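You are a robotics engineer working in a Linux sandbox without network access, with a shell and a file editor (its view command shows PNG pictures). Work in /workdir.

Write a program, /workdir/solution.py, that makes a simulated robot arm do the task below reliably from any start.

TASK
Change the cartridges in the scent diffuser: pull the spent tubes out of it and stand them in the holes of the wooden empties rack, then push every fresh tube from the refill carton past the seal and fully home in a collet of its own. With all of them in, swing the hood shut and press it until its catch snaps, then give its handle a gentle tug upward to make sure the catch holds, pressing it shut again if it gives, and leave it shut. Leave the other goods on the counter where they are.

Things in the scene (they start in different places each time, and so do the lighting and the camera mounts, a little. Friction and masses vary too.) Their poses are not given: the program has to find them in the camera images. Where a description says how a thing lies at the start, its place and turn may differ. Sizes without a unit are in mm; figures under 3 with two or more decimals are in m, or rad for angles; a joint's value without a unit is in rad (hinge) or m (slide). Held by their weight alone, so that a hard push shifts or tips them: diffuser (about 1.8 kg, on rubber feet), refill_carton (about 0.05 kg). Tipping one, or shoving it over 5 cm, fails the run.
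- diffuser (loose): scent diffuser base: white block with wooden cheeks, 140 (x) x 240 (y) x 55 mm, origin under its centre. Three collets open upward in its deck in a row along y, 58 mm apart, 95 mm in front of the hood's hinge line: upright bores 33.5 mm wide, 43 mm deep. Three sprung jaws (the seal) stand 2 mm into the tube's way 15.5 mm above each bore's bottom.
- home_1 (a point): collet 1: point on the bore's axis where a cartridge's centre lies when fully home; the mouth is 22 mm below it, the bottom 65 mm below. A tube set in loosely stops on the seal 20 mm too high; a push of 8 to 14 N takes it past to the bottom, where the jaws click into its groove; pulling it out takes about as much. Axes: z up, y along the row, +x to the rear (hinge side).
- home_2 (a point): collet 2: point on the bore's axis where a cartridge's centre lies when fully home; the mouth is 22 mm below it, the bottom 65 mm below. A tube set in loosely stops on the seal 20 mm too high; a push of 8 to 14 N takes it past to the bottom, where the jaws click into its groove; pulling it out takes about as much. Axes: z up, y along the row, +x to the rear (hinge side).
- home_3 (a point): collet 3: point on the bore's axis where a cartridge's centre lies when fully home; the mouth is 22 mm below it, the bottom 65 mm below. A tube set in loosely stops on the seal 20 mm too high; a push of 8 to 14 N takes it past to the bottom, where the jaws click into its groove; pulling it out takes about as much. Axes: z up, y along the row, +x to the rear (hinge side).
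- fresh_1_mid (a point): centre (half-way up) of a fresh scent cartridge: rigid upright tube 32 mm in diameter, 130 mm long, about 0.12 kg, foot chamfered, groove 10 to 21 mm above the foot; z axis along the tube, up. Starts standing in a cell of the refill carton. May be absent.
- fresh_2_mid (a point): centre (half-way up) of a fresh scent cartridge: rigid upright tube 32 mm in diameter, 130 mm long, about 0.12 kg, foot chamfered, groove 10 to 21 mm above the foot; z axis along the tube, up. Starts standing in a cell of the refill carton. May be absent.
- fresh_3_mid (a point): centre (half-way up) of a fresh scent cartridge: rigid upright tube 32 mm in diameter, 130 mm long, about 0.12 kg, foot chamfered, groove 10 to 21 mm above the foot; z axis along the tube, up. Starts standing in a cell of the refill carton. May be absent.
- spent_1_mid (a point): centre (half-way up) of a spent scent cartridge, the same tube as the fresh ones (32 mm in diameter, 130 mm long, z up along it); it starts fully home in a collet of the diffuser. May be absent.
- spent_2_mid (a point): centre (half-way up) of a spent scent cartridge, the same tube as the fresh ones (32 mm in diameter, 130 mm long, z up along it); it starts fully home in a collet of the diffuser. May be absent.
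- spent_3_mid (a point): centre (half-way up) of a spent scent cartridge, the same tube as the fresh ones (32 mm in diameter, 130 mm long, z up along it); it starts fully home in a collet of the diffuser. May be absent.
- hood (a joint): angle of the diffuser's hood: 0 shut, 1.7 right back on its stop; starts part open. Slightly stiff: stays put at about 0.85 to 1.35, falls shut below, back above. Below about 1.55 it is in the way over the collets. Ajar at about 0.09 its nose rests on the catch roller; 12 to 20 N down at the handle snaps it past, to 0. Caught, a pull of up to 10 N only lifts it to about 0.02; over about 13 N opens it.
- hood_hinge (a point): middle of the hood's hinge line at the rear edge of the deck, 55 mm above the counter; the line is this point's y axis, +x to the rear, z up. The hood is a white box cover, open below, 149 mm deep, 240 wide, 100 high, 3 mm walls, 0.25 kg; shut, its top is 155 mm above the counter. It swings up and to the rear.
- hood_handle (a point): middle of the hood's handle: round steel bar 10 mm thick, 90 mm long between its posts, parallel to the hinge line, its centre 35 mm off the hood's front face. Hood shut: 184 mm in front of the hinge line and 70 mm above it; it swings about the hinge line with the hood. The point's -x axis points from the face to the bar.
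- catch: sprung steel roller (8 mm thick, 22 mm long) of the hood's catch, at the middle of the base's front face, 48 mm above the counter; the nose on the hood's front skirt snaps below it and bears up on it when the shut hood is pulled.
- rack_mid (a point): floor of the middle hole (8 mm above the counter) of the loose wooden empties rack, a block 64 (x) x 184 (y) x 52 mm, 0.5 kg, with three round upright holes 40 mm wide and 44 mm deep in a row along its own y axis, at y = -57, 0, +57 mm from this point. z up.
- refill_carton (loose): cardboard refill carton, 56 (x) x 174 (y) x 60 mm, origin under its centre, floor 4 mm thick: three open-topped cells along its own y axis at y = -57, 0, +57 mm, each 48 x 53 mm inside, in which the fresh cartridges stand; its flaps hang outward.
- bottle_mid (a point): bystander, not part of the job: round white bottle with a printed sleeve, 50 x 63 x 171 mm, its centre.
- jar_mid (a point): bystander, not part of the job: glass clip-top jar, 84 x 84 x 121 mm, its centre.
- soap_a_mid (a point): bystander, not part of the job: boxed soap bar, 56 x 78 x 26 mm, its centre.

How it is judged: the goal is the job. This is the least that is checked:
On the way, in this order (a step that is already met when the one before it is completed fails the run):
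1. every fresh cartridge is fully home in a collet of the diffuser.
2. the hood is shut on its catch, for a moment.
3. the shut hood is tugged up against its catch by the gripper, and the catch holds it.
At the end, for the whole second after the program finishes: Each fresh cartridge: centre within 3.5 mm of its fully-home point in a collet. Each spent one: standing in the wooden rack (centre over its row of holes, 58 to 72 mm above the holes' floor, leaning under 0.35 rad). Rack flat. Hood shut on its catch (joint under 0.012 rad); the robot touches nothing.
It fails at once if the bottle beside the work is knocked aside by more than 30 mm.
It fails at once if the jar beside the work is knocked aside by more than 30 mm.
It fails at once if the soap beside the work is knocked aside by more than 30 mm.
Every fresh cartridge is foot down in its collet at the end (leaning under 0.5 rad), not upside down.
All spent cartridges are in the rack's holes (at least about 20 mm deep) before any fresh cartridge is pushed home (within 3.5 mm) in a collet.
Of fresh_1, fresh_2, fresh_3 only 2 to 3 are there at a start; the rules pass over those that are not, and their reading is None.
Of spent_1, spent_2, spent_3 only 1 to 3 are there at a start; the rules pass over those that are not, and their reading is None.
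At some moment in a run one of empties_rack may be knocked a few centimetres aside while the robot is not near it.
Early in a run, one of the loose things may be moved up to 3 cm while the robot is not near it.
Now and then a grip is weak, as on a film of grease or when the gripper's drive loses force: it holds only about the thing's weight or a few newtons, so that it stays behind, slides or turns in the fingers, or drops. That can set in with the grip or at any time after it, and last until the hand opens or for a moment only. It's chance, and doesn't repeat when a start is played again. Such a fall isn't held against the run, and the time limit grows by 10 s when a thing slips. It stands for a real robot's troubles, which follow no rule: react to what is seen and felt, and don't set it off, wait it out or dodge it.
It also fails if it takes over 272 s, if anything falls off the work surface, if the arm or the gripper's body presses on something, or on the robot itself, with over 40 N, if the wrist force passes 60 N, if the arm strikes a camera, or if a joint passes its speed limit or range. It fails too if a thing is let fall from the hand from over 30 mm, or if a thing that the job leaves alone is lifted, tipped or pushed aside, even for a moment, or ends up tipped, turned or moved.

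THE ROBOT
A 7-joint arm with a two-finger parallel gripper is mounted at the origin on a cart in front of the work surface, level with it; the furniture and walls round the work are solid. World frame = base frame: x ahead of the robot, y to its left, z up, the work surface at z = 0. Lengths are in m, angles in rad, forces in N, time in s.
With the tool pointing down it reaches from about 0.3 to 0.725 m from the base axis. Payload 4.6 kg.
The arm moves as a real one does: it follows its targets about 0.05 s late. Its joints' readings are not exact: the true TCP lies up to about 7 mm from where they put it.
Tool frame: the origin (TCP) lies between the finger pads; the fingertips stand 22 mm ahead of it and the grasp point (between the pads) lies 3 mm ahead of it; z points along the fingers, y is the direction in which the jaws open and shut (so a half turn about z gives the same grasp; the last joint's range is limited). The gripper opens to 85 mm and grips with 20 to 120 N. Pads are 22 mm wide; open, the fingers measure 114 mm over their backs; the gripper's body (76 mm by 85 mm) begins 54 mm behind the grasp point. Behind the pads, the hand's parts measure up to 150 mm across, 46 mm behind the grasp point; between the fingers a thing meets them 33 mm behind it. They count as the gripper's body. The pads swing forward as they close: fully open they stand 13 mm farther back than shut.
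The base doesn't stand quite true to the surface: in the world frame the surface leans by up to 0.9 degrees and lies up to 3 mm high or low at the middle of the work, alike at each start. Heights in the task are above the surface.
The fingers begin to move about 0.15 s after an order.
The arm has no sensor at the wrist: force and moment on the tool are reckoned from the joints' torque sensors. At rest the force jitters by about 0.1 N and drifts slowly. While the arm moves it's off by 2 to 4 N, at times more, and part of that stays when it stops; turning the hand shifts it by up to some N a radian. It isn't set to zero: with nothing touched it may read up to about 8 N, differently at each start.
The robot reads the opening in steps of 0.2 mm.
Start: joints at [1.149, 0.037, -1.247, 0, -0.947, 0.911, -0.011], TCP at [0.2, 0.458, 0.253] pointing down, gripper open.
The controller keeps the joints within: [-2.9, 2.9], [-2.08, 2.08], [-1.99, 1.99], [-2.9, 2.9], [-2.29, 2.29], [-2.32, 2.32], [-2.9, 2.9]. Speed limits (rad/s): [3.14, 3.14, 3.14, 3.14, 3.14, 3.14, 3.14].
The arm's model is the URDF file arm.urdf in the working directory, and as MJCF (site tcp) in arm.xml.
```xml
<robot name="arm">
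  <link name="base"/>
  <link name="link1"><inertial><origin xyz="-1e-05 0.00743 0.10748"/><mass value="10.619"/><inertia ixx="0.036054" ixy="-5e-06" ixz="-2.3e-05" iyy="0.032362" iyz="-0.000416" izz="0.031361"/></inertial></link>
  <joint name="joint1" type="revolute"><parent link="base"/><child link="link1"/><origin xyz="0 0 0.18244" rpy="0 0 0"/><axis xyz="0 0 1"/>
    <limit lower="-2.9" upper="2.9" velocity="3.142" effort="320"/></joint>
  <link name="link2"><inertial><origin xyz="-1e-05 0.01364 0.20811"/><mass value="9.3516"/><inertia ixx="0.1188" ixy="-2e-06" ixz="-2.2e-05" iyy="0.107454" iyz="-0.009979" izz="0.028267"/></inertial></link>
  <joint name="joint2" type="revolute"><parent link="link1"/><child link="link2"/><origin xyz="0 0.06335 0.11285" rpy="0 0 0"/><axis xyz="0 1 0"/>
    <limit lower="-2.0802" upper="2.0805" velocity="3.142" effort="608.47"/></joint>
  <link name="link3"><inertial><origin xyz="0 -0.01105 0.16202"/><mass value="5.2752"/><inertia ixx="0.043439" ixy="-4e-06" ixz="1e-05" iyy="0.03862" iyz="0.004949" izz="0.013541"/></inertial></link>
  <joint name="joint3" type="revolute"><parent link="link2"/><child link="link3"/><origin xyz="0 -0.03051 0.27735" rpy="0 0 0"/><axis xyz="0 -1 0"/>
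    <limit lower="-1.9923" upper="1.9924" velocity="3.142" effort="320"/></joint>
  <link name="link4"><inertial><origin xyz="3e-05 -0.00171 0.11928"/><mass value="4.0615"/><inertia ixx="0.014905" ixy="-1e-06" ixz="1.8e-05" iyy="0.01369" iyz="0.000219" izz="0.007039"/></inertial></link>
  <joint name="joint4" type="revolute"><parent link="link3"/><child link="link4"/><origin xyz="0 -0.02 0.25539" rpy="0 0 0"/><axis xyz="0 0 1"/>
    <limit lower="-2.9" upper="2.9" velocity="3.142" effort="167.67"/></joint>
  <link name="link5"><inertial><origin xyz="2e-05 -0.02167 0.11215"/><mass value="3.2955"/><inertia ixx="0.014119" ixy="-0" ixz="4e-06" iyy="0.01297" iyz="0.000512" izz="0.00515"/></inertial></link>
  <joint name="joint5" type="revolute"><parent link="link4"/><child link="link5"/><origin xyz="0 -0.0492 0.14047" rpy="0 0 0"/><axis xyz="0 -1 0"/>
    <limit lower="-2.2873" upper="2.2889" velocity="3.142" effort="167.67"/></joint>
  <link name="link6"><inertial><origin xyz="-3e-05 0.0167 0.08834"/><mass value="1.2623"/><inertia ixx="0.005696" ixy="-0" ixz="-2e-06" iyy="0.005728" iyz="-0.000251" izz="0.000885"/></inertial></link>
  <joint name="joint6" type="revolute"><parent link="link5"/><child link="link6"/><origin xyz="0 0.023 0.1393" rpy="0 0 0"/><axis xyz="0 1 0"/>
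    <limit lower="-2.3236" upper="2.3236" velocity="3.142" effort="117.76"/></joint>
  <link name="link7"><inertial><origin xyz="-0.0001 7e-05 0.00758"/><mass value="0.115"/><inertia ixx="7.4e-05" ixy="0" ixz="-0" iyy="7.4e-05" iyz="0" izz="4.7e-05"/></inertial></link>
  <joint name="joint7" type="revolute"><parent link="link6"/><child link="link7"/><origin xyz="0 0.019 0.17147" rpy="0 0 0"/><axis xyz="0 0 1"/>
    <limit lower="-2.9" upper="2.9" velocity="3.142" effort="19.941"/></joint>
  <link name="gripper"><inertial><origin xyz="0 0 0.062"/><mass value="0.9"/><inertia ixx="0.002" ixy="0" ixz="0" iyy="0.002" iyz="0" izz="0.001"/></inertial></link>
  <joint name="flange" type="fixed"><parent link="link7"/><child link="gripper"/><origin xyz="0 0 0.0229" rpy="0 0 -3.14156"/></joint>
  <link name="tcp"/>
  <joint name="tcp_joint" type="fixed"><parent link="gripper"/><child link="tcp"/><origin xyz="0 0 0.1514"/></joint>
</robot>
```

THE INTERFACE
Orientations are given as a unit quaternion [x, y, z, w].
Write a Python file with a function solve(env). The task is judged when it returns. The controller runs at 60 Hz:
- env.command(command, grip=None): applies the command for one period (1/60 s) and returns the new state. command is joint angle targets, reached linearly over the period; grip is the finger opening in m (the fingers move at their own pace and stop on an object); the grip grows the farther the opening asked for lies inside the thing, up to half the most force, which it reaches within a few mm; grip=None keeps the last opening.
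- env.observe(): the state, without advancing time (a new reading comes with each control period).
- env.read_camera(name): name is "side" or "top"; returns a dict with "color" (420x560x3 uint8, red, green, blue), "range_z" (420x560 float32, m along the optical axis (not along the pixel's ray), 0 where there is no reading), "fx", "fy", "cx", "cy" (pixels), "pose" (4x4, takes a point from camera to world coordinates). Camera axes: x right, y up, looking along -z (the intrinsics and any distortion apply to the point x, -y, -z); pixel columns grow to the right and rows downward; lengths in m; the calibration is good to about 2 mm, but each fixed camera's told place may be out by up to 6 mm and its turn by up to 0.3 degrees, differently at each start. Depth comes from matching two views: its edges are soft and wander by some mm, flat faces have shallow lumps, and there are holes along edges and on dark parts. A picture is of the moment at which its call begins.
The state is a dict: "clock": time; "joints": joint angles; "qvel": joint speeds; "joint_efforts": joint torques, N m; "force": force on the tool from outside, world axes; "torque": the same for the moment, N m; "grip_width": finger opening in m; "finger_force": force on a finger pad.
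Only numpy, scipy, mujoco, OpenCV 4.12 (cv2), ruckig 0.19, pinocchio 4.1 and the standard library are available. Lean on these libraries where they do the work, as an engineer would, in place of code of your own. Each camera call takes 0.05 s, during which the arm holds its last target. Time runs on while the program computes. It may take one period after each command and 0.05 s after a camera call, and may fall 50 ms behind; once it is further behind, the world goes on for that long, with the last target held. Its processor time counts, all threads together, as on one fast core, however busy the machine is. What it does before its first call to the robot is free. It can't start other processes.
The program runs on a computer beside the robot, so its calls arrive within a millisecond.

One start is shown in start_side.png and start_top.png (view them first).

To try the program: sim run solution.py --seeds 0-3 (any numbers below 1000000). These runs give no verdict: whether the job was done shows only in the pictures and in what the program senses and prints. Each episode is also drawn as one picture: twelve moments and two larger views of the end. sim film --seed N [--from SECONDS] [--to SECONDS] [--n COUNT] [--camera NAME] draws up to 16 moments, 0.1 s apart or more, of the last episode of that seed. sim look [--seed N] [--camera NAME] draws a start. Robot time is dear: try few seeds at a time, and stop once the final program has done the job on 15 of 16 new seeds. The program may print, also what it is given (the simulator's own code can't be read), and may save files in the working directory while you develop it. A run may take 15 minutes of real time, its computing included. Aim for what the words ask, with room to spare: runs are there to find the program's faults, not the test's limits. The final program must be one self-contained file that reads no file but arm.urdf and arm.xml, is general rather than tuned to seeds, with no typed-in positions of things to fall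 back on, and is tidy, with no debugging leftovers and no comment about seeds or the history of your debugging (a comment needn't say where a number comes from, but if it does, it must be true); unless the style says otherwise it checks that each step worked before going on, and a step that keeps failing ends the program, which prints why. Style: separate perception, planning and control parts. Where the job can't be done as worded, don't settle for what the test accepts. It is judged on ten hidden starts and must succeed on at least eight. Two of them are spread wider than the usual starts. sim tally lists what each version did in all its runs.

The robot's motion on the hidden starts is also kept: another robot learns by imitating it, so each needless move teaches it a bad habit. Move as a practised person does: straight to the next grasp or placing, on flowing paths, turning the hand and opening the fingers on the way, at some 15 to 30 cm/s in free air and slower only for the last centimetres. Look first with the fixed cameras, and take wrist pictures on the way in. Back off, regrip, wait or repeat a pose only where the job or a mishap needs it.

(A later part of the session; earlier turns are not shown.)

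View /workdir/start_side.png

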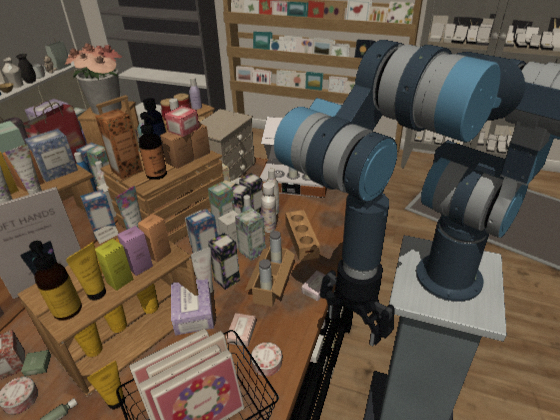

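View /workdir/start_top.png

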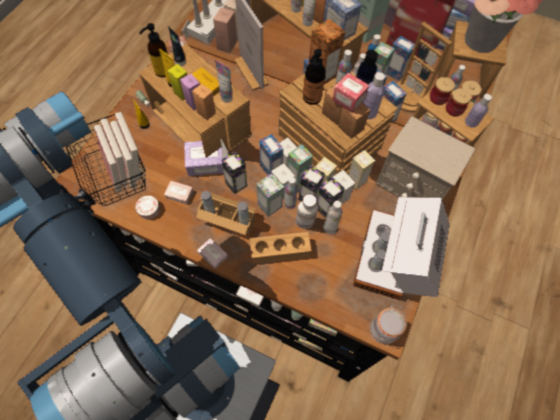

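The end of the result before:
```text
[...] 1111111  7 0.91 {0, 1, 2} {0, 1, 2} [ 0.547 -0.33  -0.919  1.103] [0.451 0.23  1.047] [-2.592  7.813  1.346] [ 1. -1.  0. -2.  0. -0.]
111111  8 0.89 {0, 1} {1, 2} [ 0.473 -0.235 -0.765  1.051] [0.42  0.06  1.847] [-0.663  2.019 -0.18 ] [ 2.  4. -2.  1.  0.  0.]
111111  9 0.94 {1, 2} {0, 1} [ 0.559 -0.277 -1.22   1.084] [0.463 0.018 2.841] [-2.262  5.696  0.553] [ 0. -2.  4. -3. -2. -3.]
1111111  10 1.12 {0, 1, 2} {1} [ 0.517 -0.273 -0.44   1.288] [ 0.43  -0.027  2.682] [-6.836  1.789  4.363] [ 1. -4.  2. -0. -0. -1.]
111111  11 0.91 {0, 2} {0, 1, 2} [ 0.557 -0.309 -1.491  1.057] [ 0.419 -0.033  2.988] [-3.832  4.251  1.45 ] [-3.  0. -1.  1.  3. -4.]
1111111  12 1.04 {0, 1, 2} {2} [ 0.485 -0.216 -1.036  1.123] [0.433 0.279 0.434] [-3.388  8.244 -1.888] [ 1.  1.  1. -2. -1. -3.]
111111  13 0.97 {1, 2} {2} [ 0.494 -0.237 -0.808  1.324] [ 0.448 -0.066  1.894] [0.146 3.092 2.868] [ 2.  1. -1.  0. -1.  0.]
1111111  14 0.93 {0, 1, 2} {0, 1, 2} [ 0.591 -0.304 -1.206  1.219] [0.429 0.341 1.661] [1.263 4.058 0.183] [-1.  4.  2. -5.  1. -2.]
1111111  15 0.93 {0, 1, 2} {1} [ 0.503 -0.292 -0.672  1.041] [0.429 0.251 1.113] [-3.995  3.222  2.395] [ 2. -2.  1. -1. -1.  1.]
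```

View /workdir/pics/a.png

View /workdir/pics/b.png

View /workdir/pics/c.png

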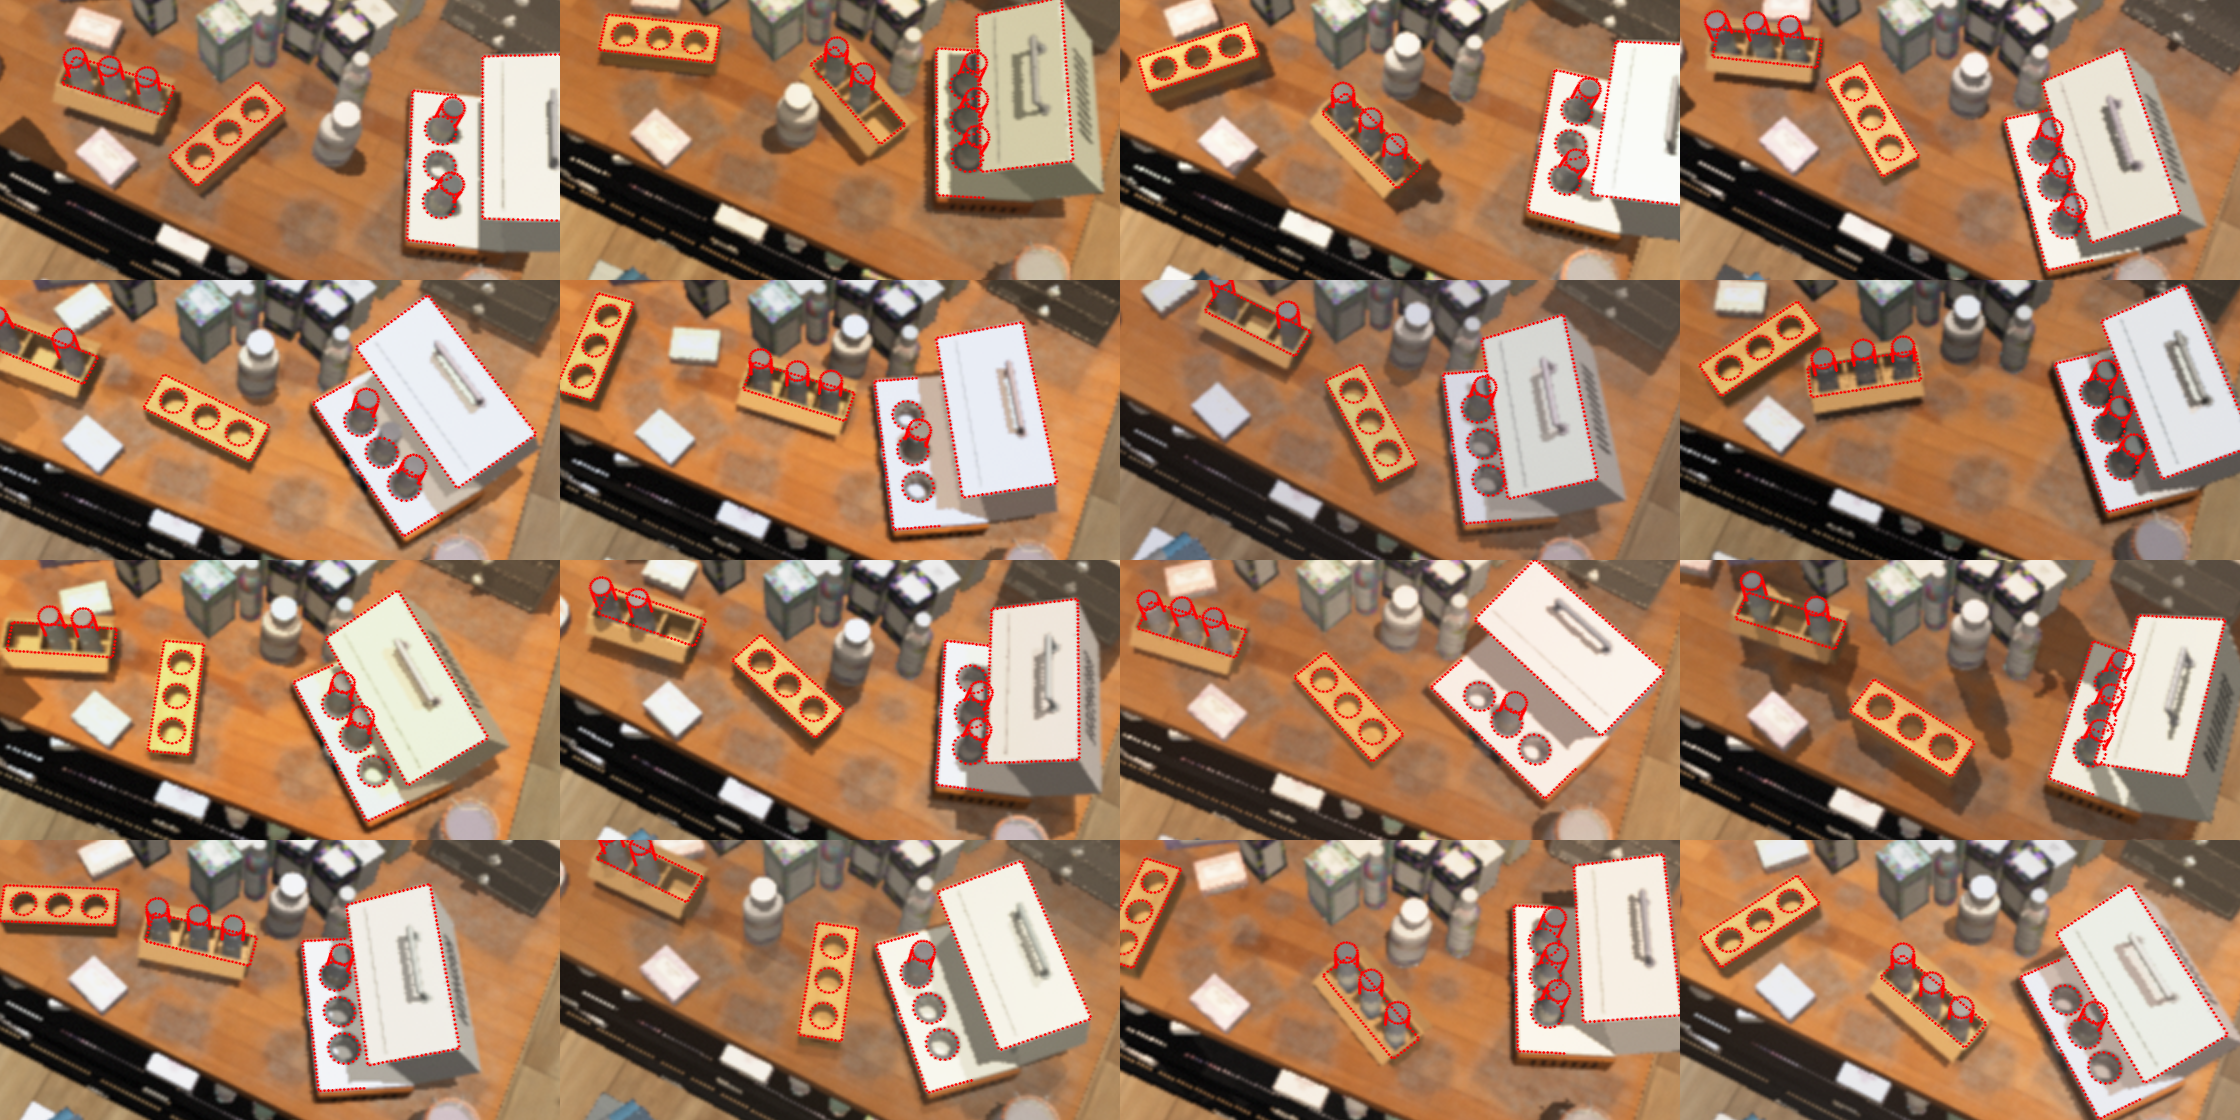

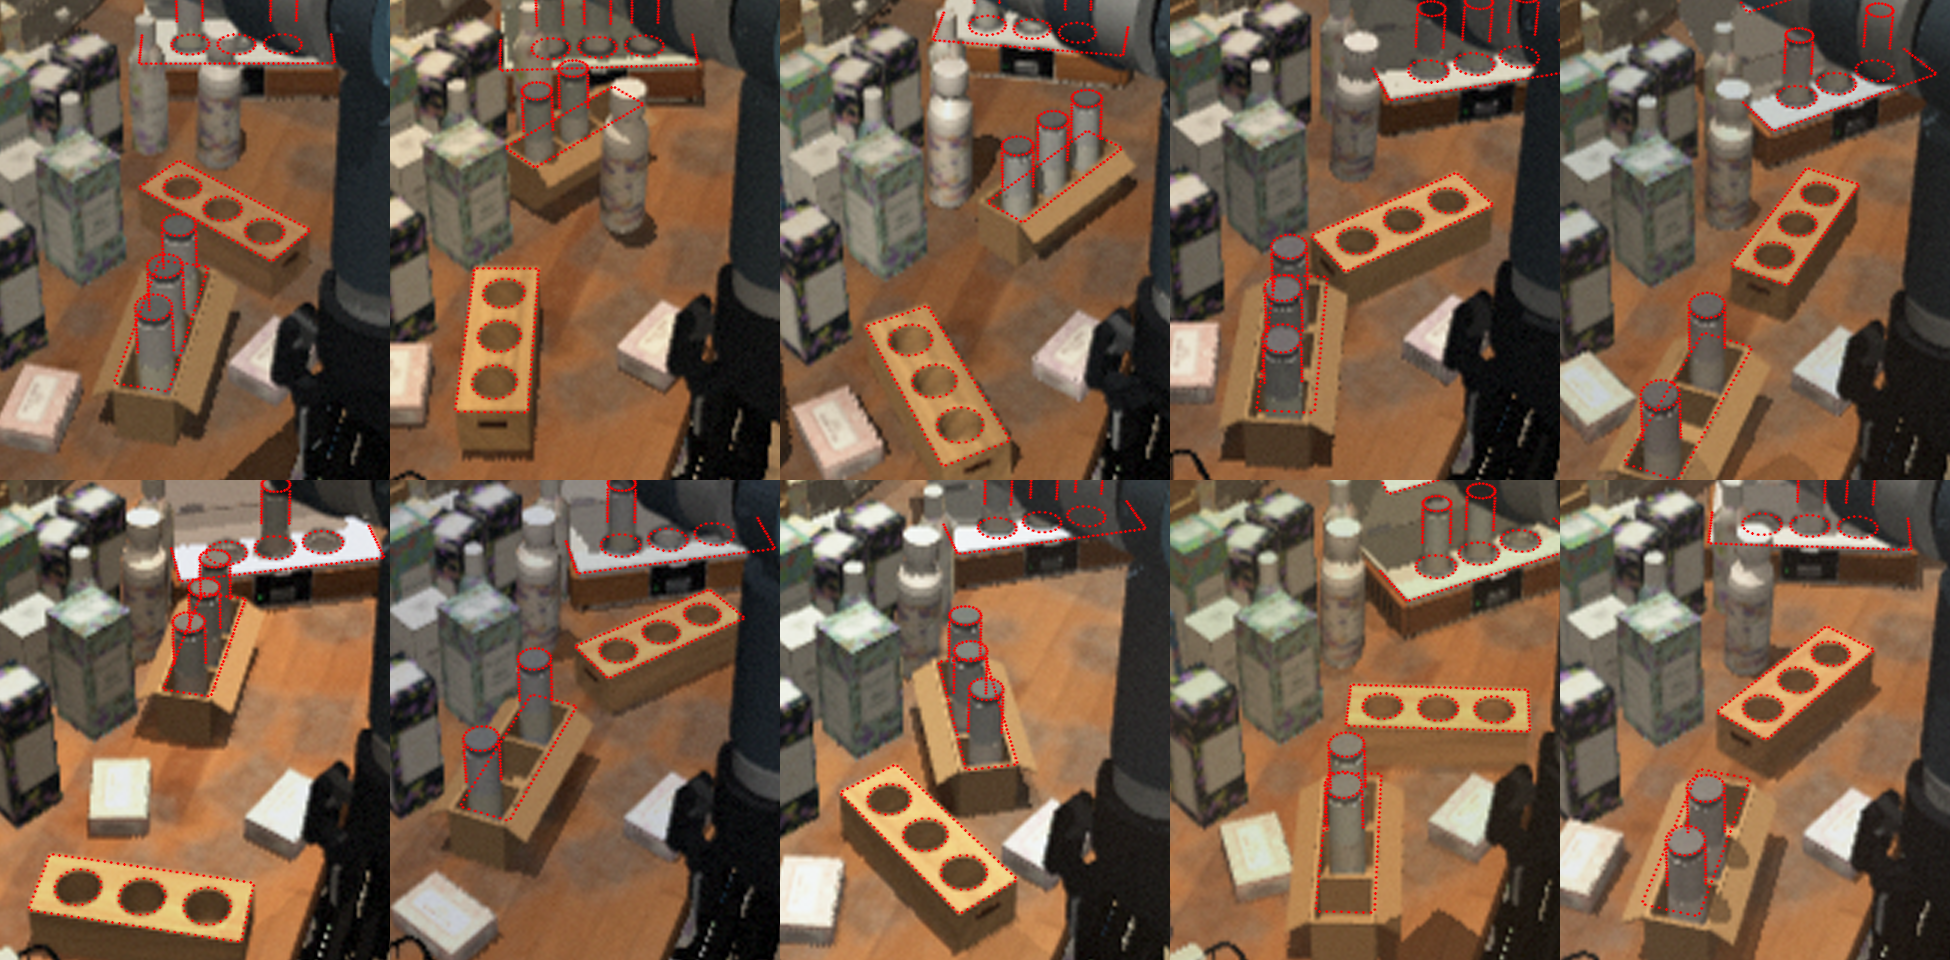

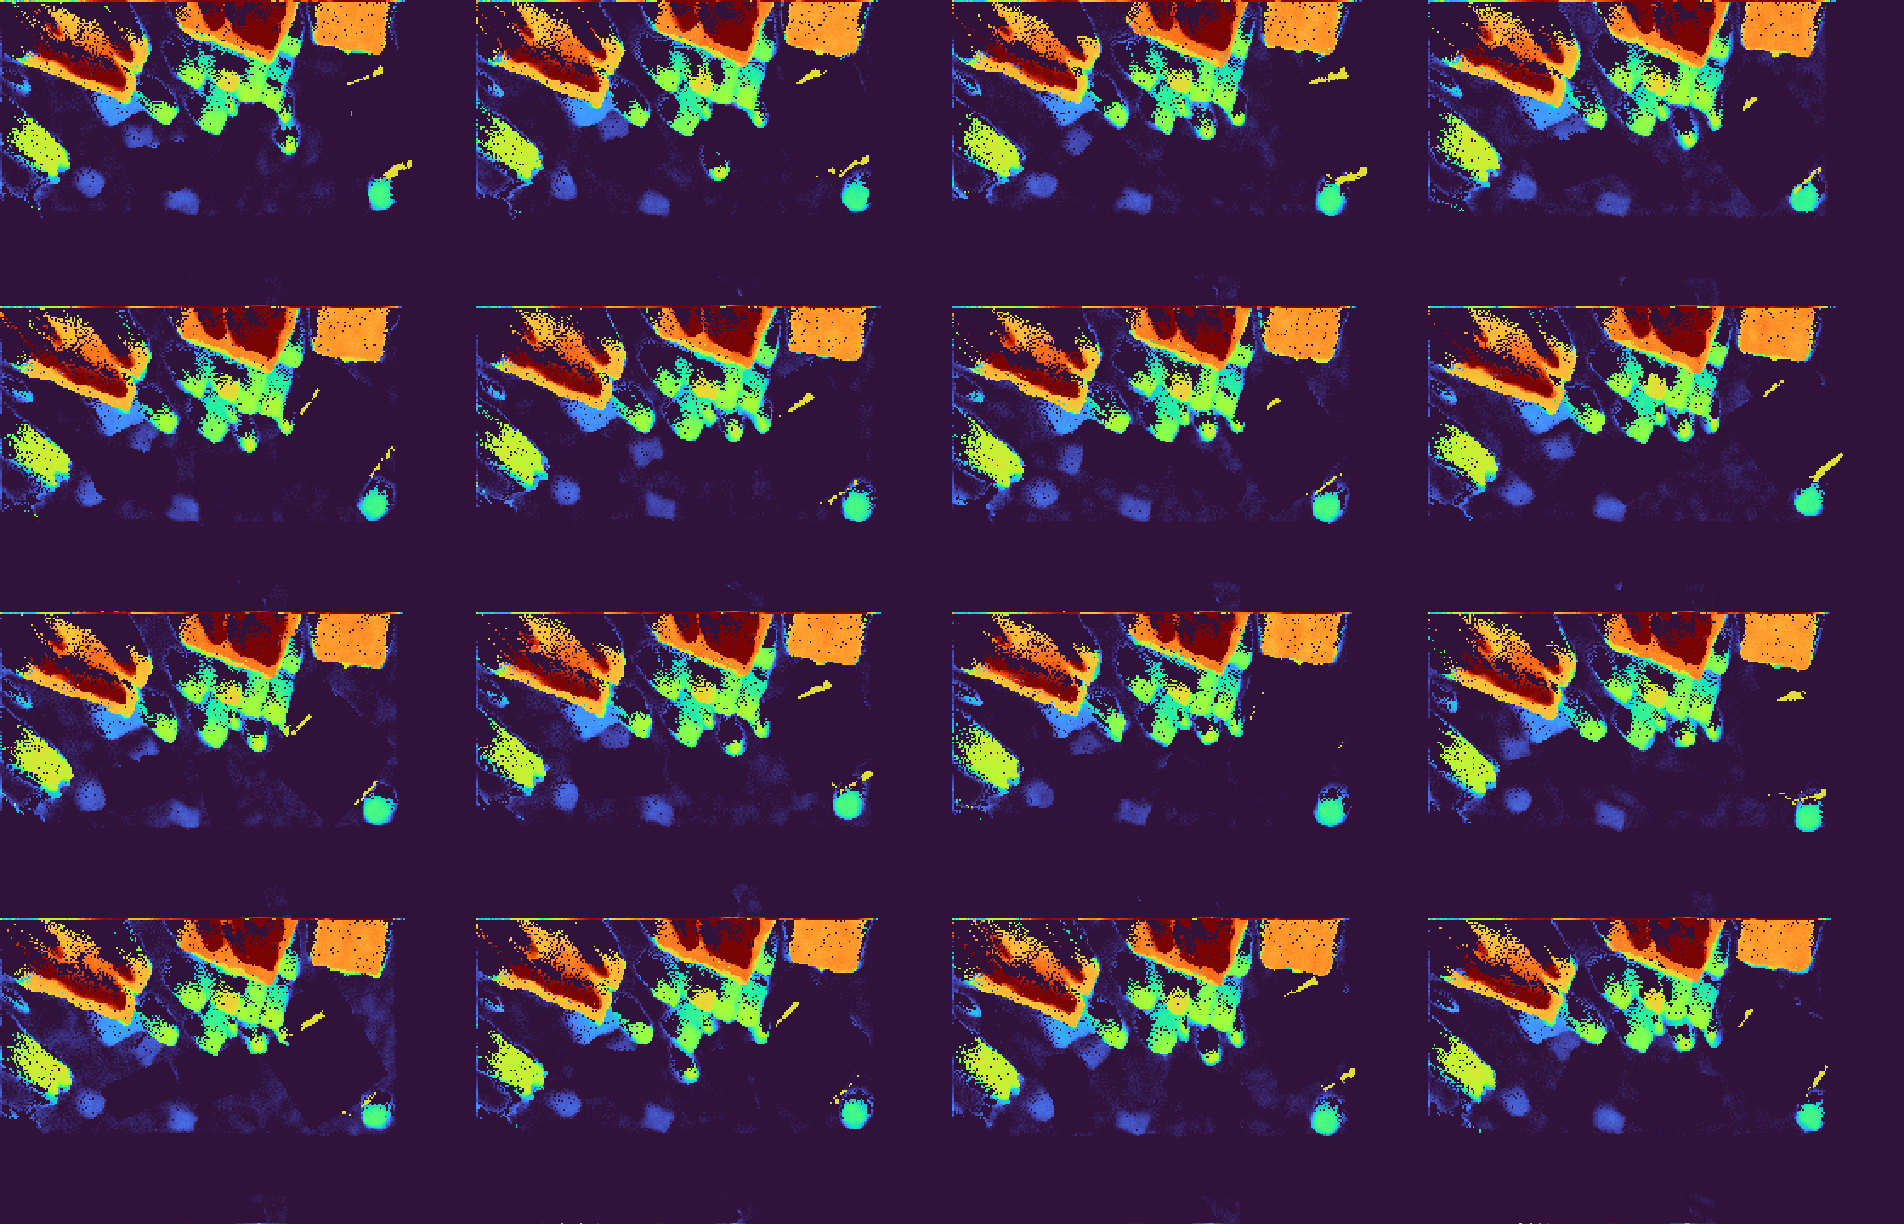

